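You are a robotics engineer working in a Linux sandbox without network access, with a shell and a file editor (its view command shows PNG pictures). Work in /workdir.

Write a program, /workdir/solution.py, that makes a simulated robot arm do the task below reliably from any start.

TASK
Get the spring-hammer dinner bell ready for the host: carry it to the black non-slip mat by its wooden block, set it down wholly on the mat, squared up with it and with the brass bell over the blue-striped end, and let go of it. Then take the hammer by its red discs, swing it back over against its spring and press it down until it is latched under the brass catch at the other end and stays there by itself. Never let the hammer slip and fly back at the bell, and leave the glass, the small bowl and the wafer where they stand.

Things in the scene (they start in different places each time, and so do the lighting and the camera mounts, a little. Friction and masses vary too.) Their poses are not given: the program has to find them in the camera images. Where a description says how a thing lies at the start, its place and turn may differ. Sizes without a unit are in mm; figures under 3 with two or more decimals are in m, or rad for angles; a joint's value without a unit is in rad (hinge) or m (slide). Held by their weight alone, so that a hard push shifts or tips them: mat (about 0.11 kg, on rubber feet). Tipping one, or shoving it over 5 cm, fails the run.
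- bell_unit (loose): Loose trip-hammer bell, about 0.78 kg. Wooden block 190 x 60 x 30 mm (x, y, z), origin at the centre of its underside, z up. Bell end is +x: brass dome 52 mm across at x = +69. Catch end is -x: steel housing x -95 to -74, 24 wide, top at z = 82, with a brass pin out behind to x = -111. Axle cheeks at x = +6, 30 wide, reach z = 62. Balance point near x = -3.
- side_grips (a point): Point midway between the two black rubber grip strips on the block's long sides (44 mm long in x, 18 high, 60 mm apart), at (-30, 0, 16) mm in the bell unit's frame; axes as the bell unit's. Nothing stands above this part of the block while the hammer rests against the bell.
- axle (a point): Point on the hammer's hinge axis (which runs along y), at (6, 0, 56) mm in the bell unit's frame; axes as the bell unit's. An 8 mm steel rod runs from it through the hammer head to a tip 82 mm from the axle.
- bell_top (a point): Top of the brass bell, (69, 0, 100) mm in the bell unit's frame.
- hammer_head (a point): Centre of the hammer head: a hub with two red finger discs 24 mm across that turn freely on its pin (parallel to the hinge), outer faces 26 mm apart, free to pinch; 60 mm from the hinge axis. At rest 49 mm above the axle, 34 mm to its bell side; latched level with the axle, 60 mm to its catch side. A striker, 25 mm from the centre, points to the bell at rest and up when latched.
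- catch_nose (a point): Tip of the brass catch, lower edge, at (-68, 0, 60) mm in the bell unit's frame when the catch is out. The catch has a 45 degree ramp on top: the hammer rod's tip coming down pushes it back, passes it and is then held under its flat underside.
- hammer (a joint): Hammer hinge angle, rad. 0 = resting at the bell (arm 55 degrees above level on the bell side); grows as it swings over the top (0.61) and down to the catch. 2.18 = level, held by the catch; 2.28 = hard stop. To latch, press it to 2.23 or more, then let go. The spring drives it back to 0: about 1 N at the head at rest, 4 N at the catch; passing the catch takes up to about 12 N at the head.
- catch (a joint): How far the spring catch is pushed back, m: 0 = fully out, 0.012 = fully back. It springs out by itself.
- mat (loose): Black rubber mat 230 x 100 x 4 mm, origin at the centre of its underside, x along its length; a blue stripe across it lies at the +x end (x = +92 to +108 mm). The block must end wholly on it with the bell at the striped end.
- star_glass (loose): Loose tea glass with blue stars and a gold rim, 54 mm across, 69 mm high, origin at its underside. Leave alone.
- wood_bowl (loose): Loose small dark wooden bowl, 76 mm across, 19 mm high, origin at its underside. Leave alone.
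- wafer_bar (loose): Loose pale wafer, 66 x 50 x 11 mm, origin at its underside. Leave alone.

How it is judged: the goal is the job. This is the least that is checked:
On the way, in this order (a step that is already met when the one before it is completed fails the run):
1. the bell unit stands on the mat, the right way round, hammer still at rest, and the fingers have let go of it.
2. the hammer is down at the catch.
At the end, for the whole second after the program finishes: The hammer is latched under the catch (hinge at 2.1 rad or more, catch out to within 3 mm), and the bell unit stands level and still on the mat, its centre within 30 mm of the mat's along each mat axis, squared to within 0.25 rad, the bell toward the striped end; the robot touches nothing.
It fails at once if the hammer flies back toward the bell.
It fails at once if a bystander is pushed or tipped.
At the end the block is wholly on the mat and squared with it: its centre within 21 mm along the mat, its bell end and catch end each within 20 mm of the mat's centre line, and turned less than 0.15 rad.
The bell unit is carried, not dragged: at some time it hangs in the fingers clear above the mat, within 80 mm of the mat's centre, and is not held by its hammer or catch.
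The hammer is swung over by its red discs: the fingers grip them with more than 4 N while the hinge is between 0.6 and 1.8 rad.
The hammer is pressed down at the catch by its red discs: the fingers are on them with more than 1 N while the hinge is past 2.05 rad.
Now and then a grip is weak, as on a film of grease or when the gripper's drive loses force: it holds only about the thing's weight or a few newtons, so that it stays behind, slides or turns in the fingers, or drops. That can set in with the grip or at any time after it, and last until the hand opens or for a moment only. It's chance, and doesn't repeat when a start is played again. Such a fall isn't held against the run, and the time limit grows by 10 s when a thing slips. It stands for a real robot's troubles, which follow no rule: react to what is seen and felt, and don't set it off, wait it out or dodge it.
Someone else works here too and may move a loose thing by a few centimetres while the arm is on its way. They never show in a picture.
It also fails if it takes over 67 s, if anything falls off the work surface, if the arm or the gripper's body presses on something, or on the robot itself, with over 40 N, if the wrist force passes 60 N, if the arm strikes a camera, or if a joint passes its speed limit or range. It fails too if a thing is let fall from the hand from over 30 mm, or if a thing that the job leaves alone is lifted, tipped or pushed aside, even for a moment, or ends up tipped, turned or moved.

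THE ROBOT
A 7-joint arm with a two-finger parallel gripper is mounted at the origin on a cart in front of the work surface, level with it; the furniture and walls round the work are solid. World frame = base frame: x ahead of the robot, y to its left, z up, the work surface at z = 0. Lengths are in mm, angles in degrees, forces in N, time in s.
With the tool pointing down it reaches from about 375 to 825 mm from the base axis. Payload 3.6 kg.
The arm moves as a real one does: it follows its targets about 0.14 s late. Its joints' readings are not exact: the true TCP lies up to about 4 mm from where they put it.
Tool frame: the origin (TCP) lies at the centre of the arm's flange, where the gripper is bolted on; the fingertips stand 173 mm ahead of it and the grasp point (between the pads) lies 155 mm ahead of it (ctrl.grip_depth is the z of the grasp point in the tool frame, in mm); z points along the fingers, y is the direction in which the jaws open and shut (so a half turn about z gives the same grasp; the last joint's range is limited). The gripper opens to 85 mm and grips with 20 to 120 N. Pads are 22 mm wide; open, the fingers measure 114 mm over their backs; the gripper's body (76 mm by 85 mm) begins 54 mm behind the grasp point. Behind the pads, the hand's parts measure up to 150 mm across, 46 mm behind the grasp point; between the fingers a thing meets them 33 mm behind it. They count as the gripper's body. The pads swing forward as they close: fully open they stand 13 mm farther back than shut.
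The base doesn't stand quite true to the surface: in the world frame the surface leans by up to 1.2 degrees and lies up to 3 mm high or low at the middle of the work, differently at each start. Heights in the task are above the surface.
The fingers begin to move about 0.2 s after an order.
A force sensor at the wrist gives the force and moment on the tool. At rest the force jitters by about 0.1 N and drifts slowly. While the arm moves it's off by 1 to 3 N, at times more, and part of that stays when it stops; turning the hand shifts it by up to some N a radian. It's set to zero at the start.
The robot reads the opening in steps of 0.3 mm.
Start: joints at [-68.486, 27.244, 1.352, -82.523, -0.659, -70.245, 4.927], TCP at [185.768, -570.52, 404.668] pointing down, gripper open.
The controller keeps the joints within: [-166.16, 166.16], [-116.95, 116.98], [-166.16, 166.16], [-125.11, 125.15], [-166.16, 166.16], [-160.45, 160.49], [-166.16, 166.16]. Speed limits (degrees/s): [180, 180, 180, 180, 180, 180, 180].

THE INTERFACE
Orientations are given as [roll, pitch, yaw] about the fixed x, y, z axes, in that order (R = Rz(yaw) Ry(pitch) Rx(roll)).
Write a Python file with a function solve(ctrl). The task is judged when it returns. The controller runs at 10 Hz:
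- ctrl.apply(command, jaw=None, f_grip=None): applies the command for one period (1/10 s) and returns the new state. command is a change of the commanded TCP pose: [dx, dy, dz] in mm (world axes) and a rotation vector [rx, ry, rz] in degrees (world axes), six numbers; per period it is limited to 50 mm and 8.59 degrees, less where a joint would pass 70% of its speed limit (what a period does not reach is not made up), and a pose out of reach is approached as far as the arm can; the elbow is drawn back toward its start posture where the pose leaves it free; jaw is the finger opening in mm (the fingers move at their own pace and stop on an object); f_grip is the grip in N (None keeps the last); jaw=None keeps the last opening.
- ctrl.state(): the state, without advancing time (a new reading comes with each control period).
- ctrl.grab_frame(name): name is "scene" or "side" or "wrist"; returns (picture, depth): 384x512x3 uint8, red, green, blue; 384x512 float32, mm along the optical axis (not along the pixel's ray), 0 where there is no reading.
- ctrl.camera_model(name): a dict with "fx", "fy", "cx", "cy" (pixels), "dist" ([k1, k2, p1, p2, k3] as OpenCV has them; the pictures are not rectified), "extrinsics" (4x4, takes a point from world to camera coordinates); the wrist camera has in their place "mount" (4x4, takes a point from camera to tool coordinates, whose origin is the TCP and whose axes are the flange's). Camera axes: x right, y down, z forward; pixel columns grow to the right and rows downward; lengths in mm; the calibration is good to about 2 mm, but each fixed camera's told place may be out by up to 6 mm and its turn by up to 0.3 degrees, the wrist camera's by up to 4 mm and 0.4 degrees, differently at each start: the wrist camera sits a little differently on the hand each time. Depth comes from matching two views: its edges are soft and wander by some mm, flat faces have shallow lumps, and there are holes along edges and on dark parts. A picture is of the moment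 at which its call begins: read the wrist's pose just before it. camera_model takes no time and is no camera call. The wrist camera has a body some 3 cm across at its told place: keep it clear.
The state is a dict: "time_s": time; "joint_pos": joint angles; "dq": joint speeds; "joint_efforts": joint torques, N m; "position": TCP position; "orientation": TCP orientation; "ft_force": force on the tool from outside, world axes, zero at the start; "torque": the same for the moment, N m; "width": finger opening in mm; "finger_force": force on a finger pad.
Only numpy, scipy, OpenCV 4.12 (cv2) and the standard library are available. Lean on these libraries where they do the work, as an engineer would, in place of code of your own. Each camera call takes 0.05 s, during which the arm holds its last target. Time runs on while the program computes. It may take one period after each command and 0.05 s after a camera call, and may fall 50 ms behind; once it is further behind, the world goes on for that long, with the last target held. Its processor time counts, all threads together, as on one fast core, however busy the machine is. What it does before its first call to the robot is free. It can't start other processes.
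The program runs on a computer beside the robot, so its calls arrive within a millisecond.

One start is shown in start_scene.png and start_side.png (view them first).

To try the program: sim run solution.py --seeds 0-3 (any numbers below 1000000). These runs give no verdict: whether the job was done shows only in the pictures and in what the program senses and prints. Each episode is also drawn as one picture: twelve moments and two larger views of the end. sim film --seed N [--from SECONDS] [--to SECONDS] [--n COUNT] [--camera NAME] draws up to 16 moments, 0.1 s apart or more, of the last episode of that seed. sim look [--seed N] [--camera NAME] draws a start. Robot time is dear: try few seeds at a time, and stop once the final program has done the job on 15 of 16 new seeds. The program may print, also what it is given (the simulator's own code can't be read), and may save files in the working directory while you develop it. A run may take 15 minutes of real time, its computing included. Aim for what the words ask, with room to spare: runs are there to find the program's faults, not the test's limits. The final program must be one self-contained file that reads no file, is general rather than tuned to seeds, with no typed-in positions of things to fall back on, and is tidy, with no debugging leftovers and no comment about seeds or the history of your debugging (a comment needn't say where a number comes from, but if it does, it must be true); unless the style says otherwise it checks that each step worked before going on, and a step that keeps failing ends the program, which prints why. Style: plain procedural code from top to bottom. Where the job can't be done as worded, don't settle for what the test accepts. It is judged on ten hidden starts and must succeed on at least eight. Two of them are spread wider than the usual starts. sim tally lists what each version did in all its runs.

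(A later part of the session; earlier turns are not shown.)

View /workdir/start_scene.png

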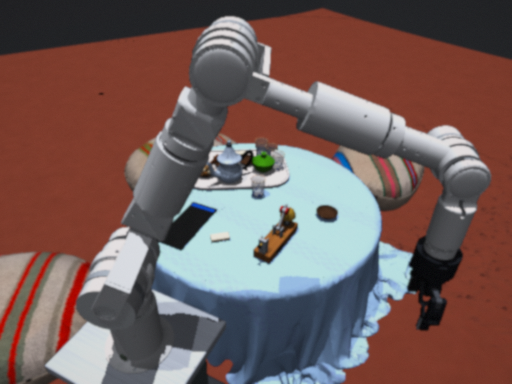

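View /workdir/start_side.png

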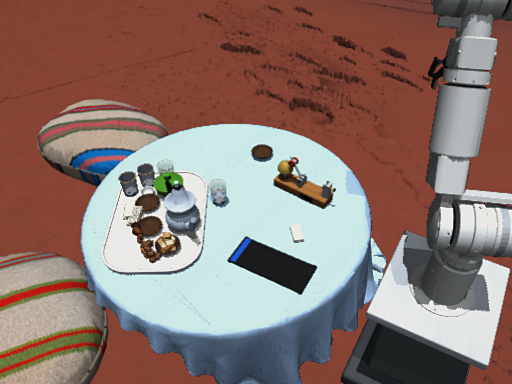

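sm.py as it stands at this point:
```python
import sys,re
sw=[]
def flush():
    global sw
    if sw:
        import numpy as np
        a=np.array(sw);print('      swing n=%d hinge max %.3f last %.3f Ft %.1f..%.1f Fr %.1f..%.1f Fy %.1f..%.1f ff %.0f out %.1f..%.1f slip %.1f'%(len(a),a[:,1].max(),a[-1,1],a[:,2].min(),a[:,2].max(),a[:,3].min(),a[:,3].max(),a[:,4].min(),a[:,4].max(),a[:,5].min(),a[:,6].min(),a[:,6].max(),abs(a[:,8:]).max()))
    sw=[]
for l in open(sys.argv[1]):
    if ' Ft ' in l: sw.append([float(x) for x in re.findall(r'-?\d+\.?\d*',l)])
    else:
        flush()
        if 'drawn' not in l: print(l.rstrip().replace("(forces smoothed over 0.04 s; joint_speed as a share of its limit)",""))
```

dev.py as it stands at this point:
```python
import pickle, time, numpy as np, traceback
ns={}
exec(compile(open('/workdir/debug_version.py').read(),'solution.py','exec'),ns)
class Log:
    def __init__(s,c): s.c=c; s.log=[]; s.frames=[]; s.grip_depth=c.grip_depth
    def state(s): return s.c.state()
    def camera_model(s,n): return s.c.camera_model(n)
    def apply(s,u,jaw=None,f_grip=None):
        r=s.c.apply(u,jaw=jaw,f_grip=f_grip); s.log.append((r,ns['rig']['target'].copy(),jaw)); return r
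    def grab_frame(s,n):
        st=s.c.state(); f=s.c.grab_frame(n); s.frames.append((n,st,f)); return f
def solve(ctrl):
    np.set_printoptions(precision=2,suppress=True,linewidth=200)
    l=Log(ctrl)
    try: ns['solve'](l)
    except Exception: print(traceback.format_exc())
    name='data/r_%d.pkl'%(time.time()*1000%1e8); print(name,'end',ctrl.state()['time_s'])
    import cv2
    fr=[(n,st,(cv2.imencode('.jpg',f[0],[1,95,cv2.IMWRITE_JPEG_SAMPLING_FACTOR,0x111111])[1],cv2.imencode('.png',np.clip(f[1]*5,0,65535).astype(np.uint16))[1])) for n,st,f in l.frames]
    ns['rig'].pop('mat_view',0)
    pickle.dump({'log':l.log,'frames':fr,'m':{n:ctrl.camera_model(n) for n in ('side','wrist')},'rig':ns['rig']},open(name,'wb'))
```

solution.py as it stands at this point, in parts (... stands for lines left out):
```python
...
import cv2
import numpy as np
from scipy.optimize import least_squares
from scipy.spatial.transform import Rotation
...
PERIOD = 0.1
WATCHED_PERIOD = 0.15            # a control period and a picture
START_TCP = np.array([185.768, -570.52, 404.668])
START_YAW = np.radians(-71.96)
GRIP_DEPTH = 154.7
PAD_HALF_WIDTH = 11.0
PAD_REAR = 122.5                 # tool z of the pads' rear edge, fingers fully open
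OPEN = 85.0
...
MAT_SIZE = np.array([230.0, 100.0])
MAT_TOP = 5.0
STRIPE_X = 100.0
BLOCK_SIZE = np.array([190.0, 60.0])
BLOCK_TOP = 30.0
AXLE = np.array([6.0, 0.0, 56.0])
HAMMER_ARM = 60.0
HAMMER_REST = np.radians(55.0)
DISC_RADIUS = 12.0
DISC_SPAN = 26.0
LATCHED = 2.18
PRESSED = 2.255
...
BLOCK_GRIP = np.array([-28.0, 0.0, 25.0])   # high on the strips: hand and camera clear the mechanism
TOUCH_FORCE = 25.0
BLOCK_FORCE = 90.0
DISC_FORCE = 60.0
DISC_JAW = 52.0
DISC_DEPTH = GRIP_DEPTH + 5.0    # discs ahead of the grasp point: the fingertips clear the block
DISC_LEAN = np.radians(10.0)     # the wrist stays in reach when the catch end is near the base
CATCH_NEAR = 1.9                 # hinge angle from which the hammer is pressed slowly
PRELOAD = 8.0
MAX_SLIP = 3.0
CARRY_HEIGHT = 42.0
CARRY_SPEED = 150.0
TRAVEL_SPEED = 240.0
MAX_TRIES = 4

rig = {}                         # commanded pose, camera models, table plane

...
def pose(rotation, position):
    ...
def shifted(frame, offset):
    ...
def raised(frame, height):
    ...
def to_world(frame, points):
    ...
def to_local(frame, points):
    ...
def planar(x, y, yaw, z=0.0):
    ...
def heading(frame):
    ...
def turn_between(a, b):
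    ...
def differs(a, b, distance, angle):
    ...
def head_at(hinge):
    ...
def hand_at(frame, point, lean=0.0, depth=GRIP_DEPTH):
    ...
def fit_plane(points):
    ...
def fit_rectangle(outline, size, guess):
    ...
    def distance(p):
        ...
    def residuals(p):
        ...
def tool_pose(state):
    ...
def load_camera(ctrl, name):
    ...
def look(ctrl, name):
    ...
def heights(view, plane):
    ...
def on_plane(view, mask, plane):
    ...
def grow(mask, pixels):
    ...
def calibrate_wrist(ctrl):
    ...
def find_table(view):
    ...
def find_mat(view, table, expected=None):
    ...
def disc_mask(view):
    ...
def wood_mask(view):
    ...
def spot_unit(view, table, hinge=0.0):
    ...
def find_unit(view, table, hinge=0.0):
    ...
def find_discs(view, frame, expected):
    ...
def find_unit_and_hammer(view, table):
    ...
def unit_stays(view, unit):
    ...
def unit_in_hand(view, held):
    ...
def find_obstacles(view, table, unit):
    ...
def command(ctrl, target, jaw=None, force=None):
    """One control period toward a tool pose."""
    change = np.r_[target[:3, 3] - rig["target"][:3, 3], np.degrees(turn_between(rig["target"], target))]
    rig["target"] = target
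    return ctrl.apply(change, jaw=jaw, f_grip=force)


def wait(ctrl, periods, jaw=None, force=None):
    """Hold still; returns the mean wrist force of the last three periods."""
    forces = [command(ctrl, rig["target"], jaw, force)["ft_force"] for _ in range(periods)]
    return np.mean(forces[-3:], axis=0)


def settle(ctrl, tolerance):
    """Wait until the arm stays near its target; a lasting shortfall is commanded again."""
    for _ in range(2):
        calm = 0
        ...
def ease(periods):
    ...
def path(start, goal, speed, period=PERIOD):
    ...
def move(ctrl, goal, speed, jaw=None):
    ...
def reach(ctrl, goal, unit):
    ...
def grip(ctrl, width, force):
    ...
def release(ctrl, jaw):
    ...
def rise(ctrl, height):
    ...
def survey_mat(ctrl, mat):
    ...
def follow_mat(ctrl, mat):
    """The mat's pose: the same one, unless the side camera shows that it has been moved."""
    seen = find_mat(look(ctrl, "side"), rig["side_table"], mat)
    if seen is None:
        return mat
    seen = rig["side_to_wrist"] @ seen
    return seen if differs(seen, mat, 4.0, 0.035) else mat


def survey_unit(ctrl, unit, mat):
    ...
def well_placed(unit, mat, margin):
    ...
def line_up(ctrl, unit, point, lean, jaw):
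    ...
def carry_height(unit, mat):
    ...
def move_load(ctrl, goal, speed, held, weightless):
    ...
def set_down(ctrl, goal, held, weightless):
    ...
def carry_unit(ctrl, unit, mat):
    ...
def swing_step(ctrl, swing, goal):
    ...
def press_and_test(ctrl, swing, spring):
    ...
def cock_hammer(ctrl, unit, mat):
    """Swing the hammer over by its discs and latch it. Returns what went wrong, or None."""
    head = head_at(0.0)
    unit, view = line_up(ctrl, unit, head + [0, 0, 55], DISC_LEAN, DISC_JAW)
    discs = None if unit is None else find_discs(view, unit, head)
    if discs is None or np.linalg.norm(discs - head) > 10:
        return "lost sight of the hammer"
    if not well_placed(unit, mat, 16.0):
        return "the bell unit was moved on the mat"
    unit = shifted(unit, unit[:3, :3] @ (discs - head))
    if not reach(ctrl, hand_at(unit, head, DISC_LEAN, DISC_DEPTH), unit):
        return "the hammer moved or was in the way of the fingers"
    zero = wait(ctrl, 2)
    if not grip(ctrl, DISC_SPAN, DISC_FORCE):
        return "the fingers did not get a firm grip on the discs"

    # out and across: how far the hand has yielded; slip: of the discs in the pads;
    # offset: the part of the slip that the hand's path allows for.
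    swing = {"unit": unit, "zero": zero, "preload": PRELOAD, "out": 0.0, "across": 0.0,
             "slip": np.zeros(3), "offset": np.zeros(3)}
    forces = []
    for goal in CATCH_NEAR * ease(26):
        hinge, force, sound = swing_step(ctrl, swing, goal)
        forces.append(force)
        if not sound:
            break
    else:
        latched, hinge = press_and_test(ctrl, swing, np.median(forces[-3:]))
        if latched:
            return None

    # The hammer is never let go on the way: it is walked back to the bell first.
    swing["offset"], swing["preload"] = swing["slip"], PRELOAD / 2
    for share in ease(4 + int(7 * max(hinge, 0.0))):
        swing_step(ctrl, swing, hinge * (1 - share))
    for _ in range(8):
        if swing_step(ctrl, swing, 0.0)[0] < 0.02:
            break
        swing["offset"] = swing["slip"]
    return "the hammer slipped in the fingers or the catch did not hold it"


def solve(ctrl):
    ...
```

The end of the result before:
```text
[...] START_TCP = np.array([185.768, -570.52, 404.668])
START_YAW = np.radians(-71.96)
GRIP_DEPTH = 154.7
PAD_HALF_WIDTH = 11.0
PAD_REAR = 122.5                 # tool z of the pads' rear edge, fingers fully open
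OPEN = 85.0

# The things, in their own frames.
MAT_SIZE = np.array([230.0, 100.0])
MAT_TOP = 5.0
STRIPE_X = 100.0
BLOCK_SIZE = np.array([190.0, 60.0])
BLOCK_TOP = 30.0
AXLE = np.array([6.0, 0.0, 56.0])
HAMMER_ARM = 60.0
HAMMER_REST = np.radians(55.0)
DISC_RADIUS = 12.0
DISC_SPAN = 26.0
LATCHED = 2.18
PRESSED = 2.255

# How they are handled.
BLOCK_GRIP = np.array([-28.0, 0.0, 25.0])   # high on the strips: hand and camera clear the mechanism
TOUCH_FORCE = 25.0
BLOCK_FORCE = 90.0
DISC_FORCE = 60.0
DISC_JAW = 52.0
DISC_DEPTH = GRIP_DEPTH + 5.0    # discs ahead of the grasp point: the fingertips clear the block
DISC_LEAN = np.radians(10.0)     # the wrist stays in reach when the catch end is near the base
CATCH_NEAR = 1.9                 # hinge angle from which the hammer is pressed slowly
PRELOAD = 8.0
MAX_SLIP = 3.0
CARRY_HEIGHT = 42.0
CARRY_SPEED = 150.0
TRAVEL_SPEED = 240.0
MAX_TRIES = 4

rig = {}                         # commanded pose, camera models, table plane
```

```bash
cd /workdir; python3 - <<'E'
for fn in ('solution.py','debug_version.py'):
    s=open(fn).read()
    def rep(a,b):
        global s
        assert s.count(a)==1,a
        s=s.replace(a,b)
    rep("differs(seen, mat, 4.0, 0.035)","differs(seen, mat, 8.0, 0.06)")
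    rep('''def wait(ctrl, periods, jaw=None, force=None):
    """Hold still; returns the mean wrist force of the last three periods."""
    forces = [command(ctrl, rig["target"], jaw, force)["ft_force"] for _ in range(periods)]
    return np.mean(forces[-3:], axis=0)
''','''def force_at_rest(ctrl):
    """Hold still for a moment; returns the mean wrist force."""
    return np.mean([command(ctrl, rig["target"])["ft_force"] for _ in range(2)], axis=0)
''')
    rep("zero = wait(ctrl, 2)","zero = force_at_rest(ctrl)")
    rep("PRELOAD = 8.0\nMAX_SLIP = 3.0\n","PRELOAD = 8.0                    # force along the hammer's rod, toward the axle, when it is upright\nMAX_SLIP = 3.0                   # of the discs in the pads\n")
    open(fn,'w').write(s)
E
rm data/r_*; sim run solution.py --seeds 100-107 > o.txt; python3 sm.py o.txt
```

```text
seed 100: ran (36.65 s)
  peaks : {'wrist_N': 19.85, 'joint_speed': 0.3}
  printed:
    Done: the hammer is latched.
    The block is off the mat's centre by -1.1 mm along, 1.1 mm across, -0.3 degrees.
seed 101: ran (34.1 s)
  peaks : {'wrist_N': 16.87, 'joint_speed': 0.22}
  printed:
    Done: the hammer is latched.
    The block is off the mat's centre by -1.5 mm along, 0.8 mm across, 0.1 degrees.
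seed 102: ran (35.4 s, 0.05 s of it while the program computed)
  peaks : {'wrist_N': 17.79, 'joint_speed': 0.25}; upsets: ['bell_unit was moved 26 mm at 4.9 s']
  printed:
    Done: the hammer is latched.
    The block is off the mat's centre by -3.1 mm along, 0.3 mm across, -0.1 degrees.
seed 103: ran (44.75 s, 0.05 s of it while the program computed)
  peaks : {'wrist_N': 23.64, 'joint_speed': 0.37}; upsets: ['bell_unit was moved 18 mm at 4.2 s']
  printed:
    At 13.9 s the bell unit slipped in the fingers.
    Done: the hammer is latched.
    The block is off the mat's centre by -1.9 mm along, 0.9 mm across, 0.6 degrees.
seed 104: ran (33.71 s, 0.06 s of it while the program computed)
  peaks : {'wrist_N': 17.23, 'joint_speed': 0.44}
  printed:
    Done: the hammer is latched.
    The block is off the mat's centre by 0.4 mm along, 0.4 mm across, 0.2 degrees.
seed 105: ran (35.4 s, 0.05 s of it while the program computed)
  peaks : {'wrist_N': 18.88, 'joint_speed': 0.24}; upsets: ['bell_unit was moved 29 mm at 5.4 s']
  printed:
    Done: the hammer is latched.
    The block is off the mat's centre by 4.3 mm along, 1.3 mm across, -0.0 degrees.
seed 106: ran (32.65 s)
  peaks : {'wrist_N': 20.95, 'joint_speed': 0.24}
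  printed:
    Done: the hammer is latched.
    The block is off the mat's centre by -0.9 mm along, 2.8 mm across, 0.0 degrees.
seed 107: ran (37.7 s)
  peaks : {'wrist_N': 20.17, 'joint_speed': 0.26}
  printed:
    Done: the hammer is latched.
    The block is off the mat's centre by -0.8 mm along, 2.3 mm across, 0.2 degrees.
8 run
```

```bash
cd /workdir; grep drawn o.txt | head -8; sim film --seed 103 --from 9 --to 14.5 --n 16 --camera side; python3 - <<'E'
import cv2,re,numpy as np
fs=re.findall(r'picture: (\S+)',open('/workdir/o.txt').read())
ims=[cv2.resize(cv2.imread(f)[675:],None,fx=.8,fy=.8) for f in fs]
cv2.imwrite('/workdir/m.png',np.vstack([np.hstack(ims[i:i+2]) for i in range(0,8,2)]))
E
ls -t pics | head -1
```

View /workdir/m.png

```text
seed 100 drawn, picture: /workdir/pics/film_34_100.png
seed 101 drawn, picture: /workdir/pics/film_34_101.png
seed 102 drawn, picture: /workdir/pics/film_34_102.png
seed 103 drawn, picture: /workdir/pics/film_34_103.png
seed 104 drawn, picture: /workdir/pics/film_34_104.png
seed 105 drawn, picture: /workdir/pics/film_34_105.png
seed 106 drawn, picture: /workdir/pics/film_34_106.png
seed 107 drawn, picture: /workdir/pics/film_34_107.png
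picture: /workdir/pics/part_2_103.png
part_2_103.png
```

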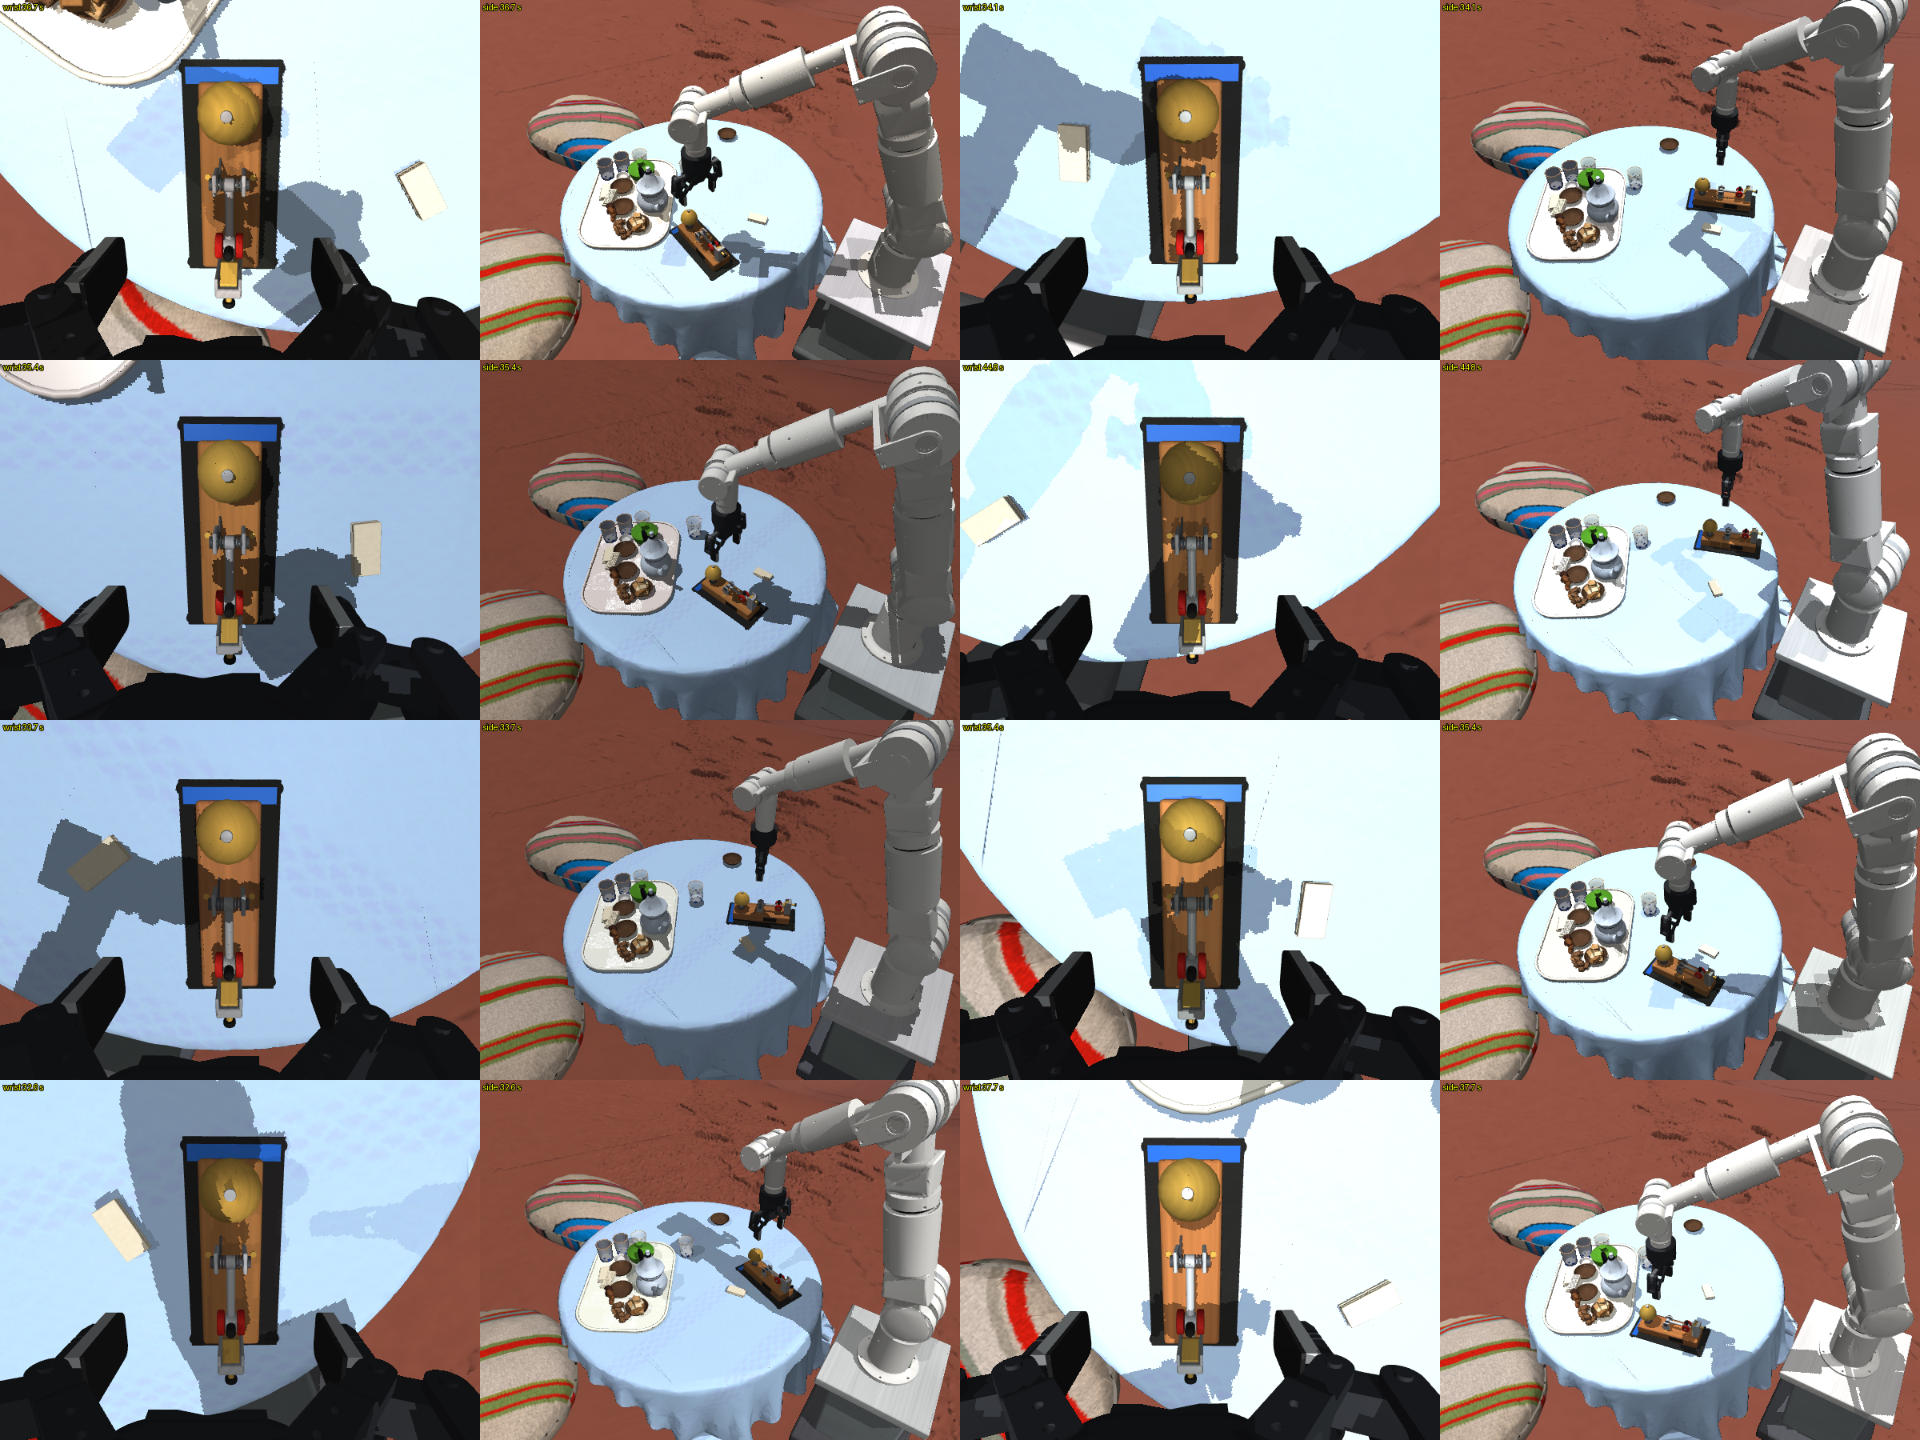

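View /workdir/pics/part_2_103.png

```bash
cd /workdir; sim run solution.py --seeds 108-115 > o2.txt; python3 sm.py o2.txt; python3 - <<'E'
import cv2,re,numpy as np
fs=re.findall(r'picture: (\S+)',open('/workdir/o2.txt').read())
ims=[cv2.resize(cv2.imread(f)[675:],None,fx=.8,fy=.8) for f in fs]
cv2.imwrite('/workdir/m.png',np.vstack([np.hstack(ims[i:i+2]) for i in range(0,8,2)]))
E
```

View /workdir/m.png

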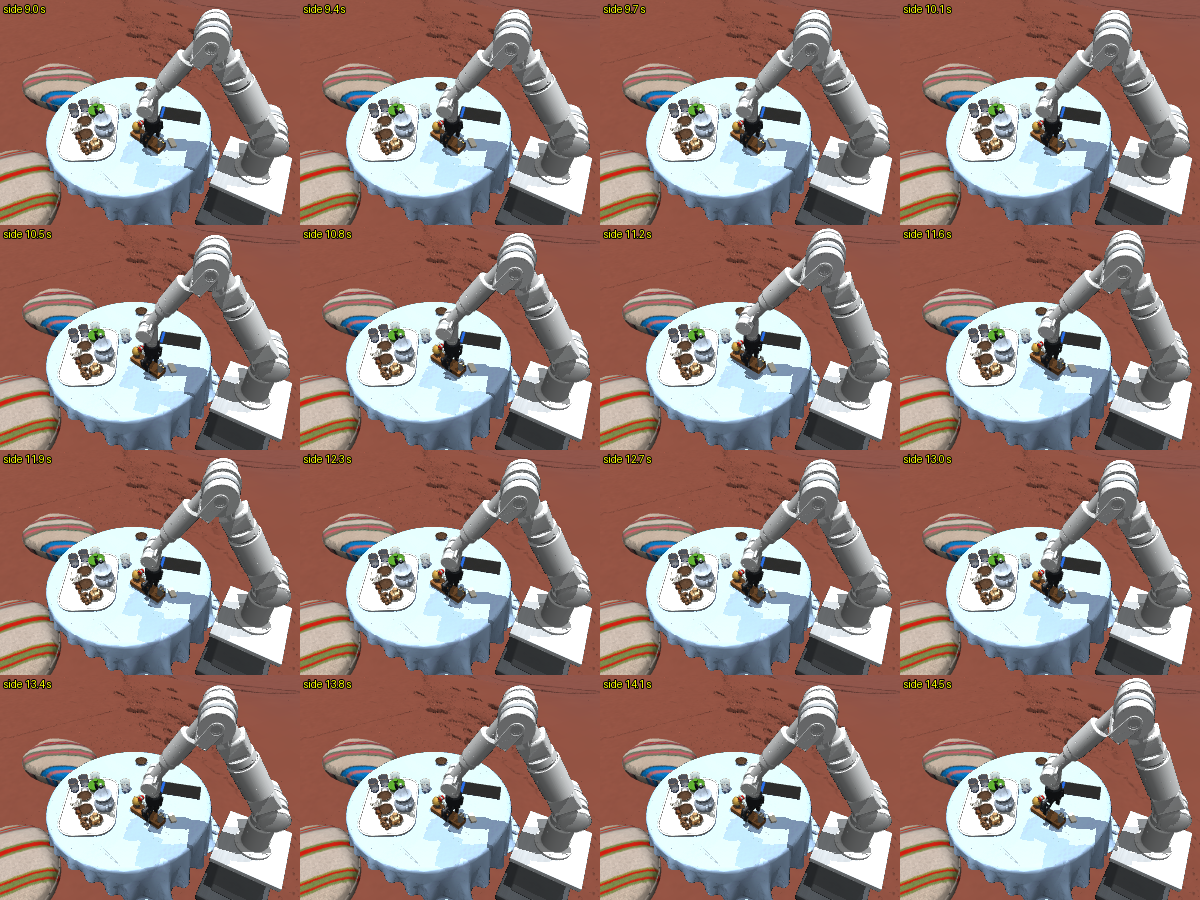

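```text
seed 108: ran (1.55 s)
  peaks : {'wrist_N': 0.36, 'joint_speed': 0.0}
  printed:
    Stopped: the side camera does not show both the bell unit and the mat.
seed 109: ran (37.95 s, 0.05 s of it while the program computed)
  peaks : {'wrist_N': 20.43, 'joint_speed': 0.24}
  printed:
    Done: the hammer is latched.
    The block is off the mat's centre by -0.4 mm along, -0.7 mm across, -0.2 degrees.
seed 110: ran (37.25 s)
  peaks : {'wrist_N': 19.13, 'joint_speed': 0.33}
  printed:
    Done: the hammer is latched.
    The block is off the mat's centre by -1.0 mm along, 2.0 mm across, -0.3 degrees.
seed 111: ran (35.55 s, 0.05 s of it while the program computed)
  peaks : {'wrist_N': 14.96, 'joint_speed': 0.23}
  printed:
    Done: the hammer is latched.
    The block is off the mat's centre by -0.5 mm along, 1.6 mm across, -0.0 degrees.
seed 112: ran (38.9 s, 0.05 s of it while the program computed)
  peaks : {'wrist_N': 22.78, 'joint_speed': 0.26}
  printed:
    Done: the hammer is latched.
    The block is off the mat's centre by -0.7 mm along, 1.6 mm across, -0.4 degrees.
seed 113: ran (34.3 s, 0.05 s of it while the program computed)
  peaks : {'wrist_N': 22.54, 'joint_speed': 0.23}
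  printed:
    Done: the hammer is latched.
    The block is off the mat's centre by -1.7 mm along, 1.3 mm across, -0.2 degrees.
seed 114: ran (34.15 s)
  peaks : {'wrist_N': 16.75, 'joint_speed': 0.2}
  printed:
    Done: the hammer is latched.
    The block is off the mat's centre by -1.6 mm along, 1.4 mm across, 0.0 degrees.
seed 115: ran (34.3 s, 0.05 s of it while the program computed)
  peaks : {'wrist_N': 18.7, 'joint_speed': 0.29}
  printed:
    Done: the hammer is latched.
    The block is off the mat's centre by -0.5 mm along, 1.9 mm across, -0.1 degrees.
8 run
Traceback (most recent call last):
  File "<stdin>", line 4, in <module>
ValueError: all the input array dimensions except for the concatenation axis must match exactly, but along dimension 1, the array at index 0 has size 1920 and the array at index 3 has size 960
```

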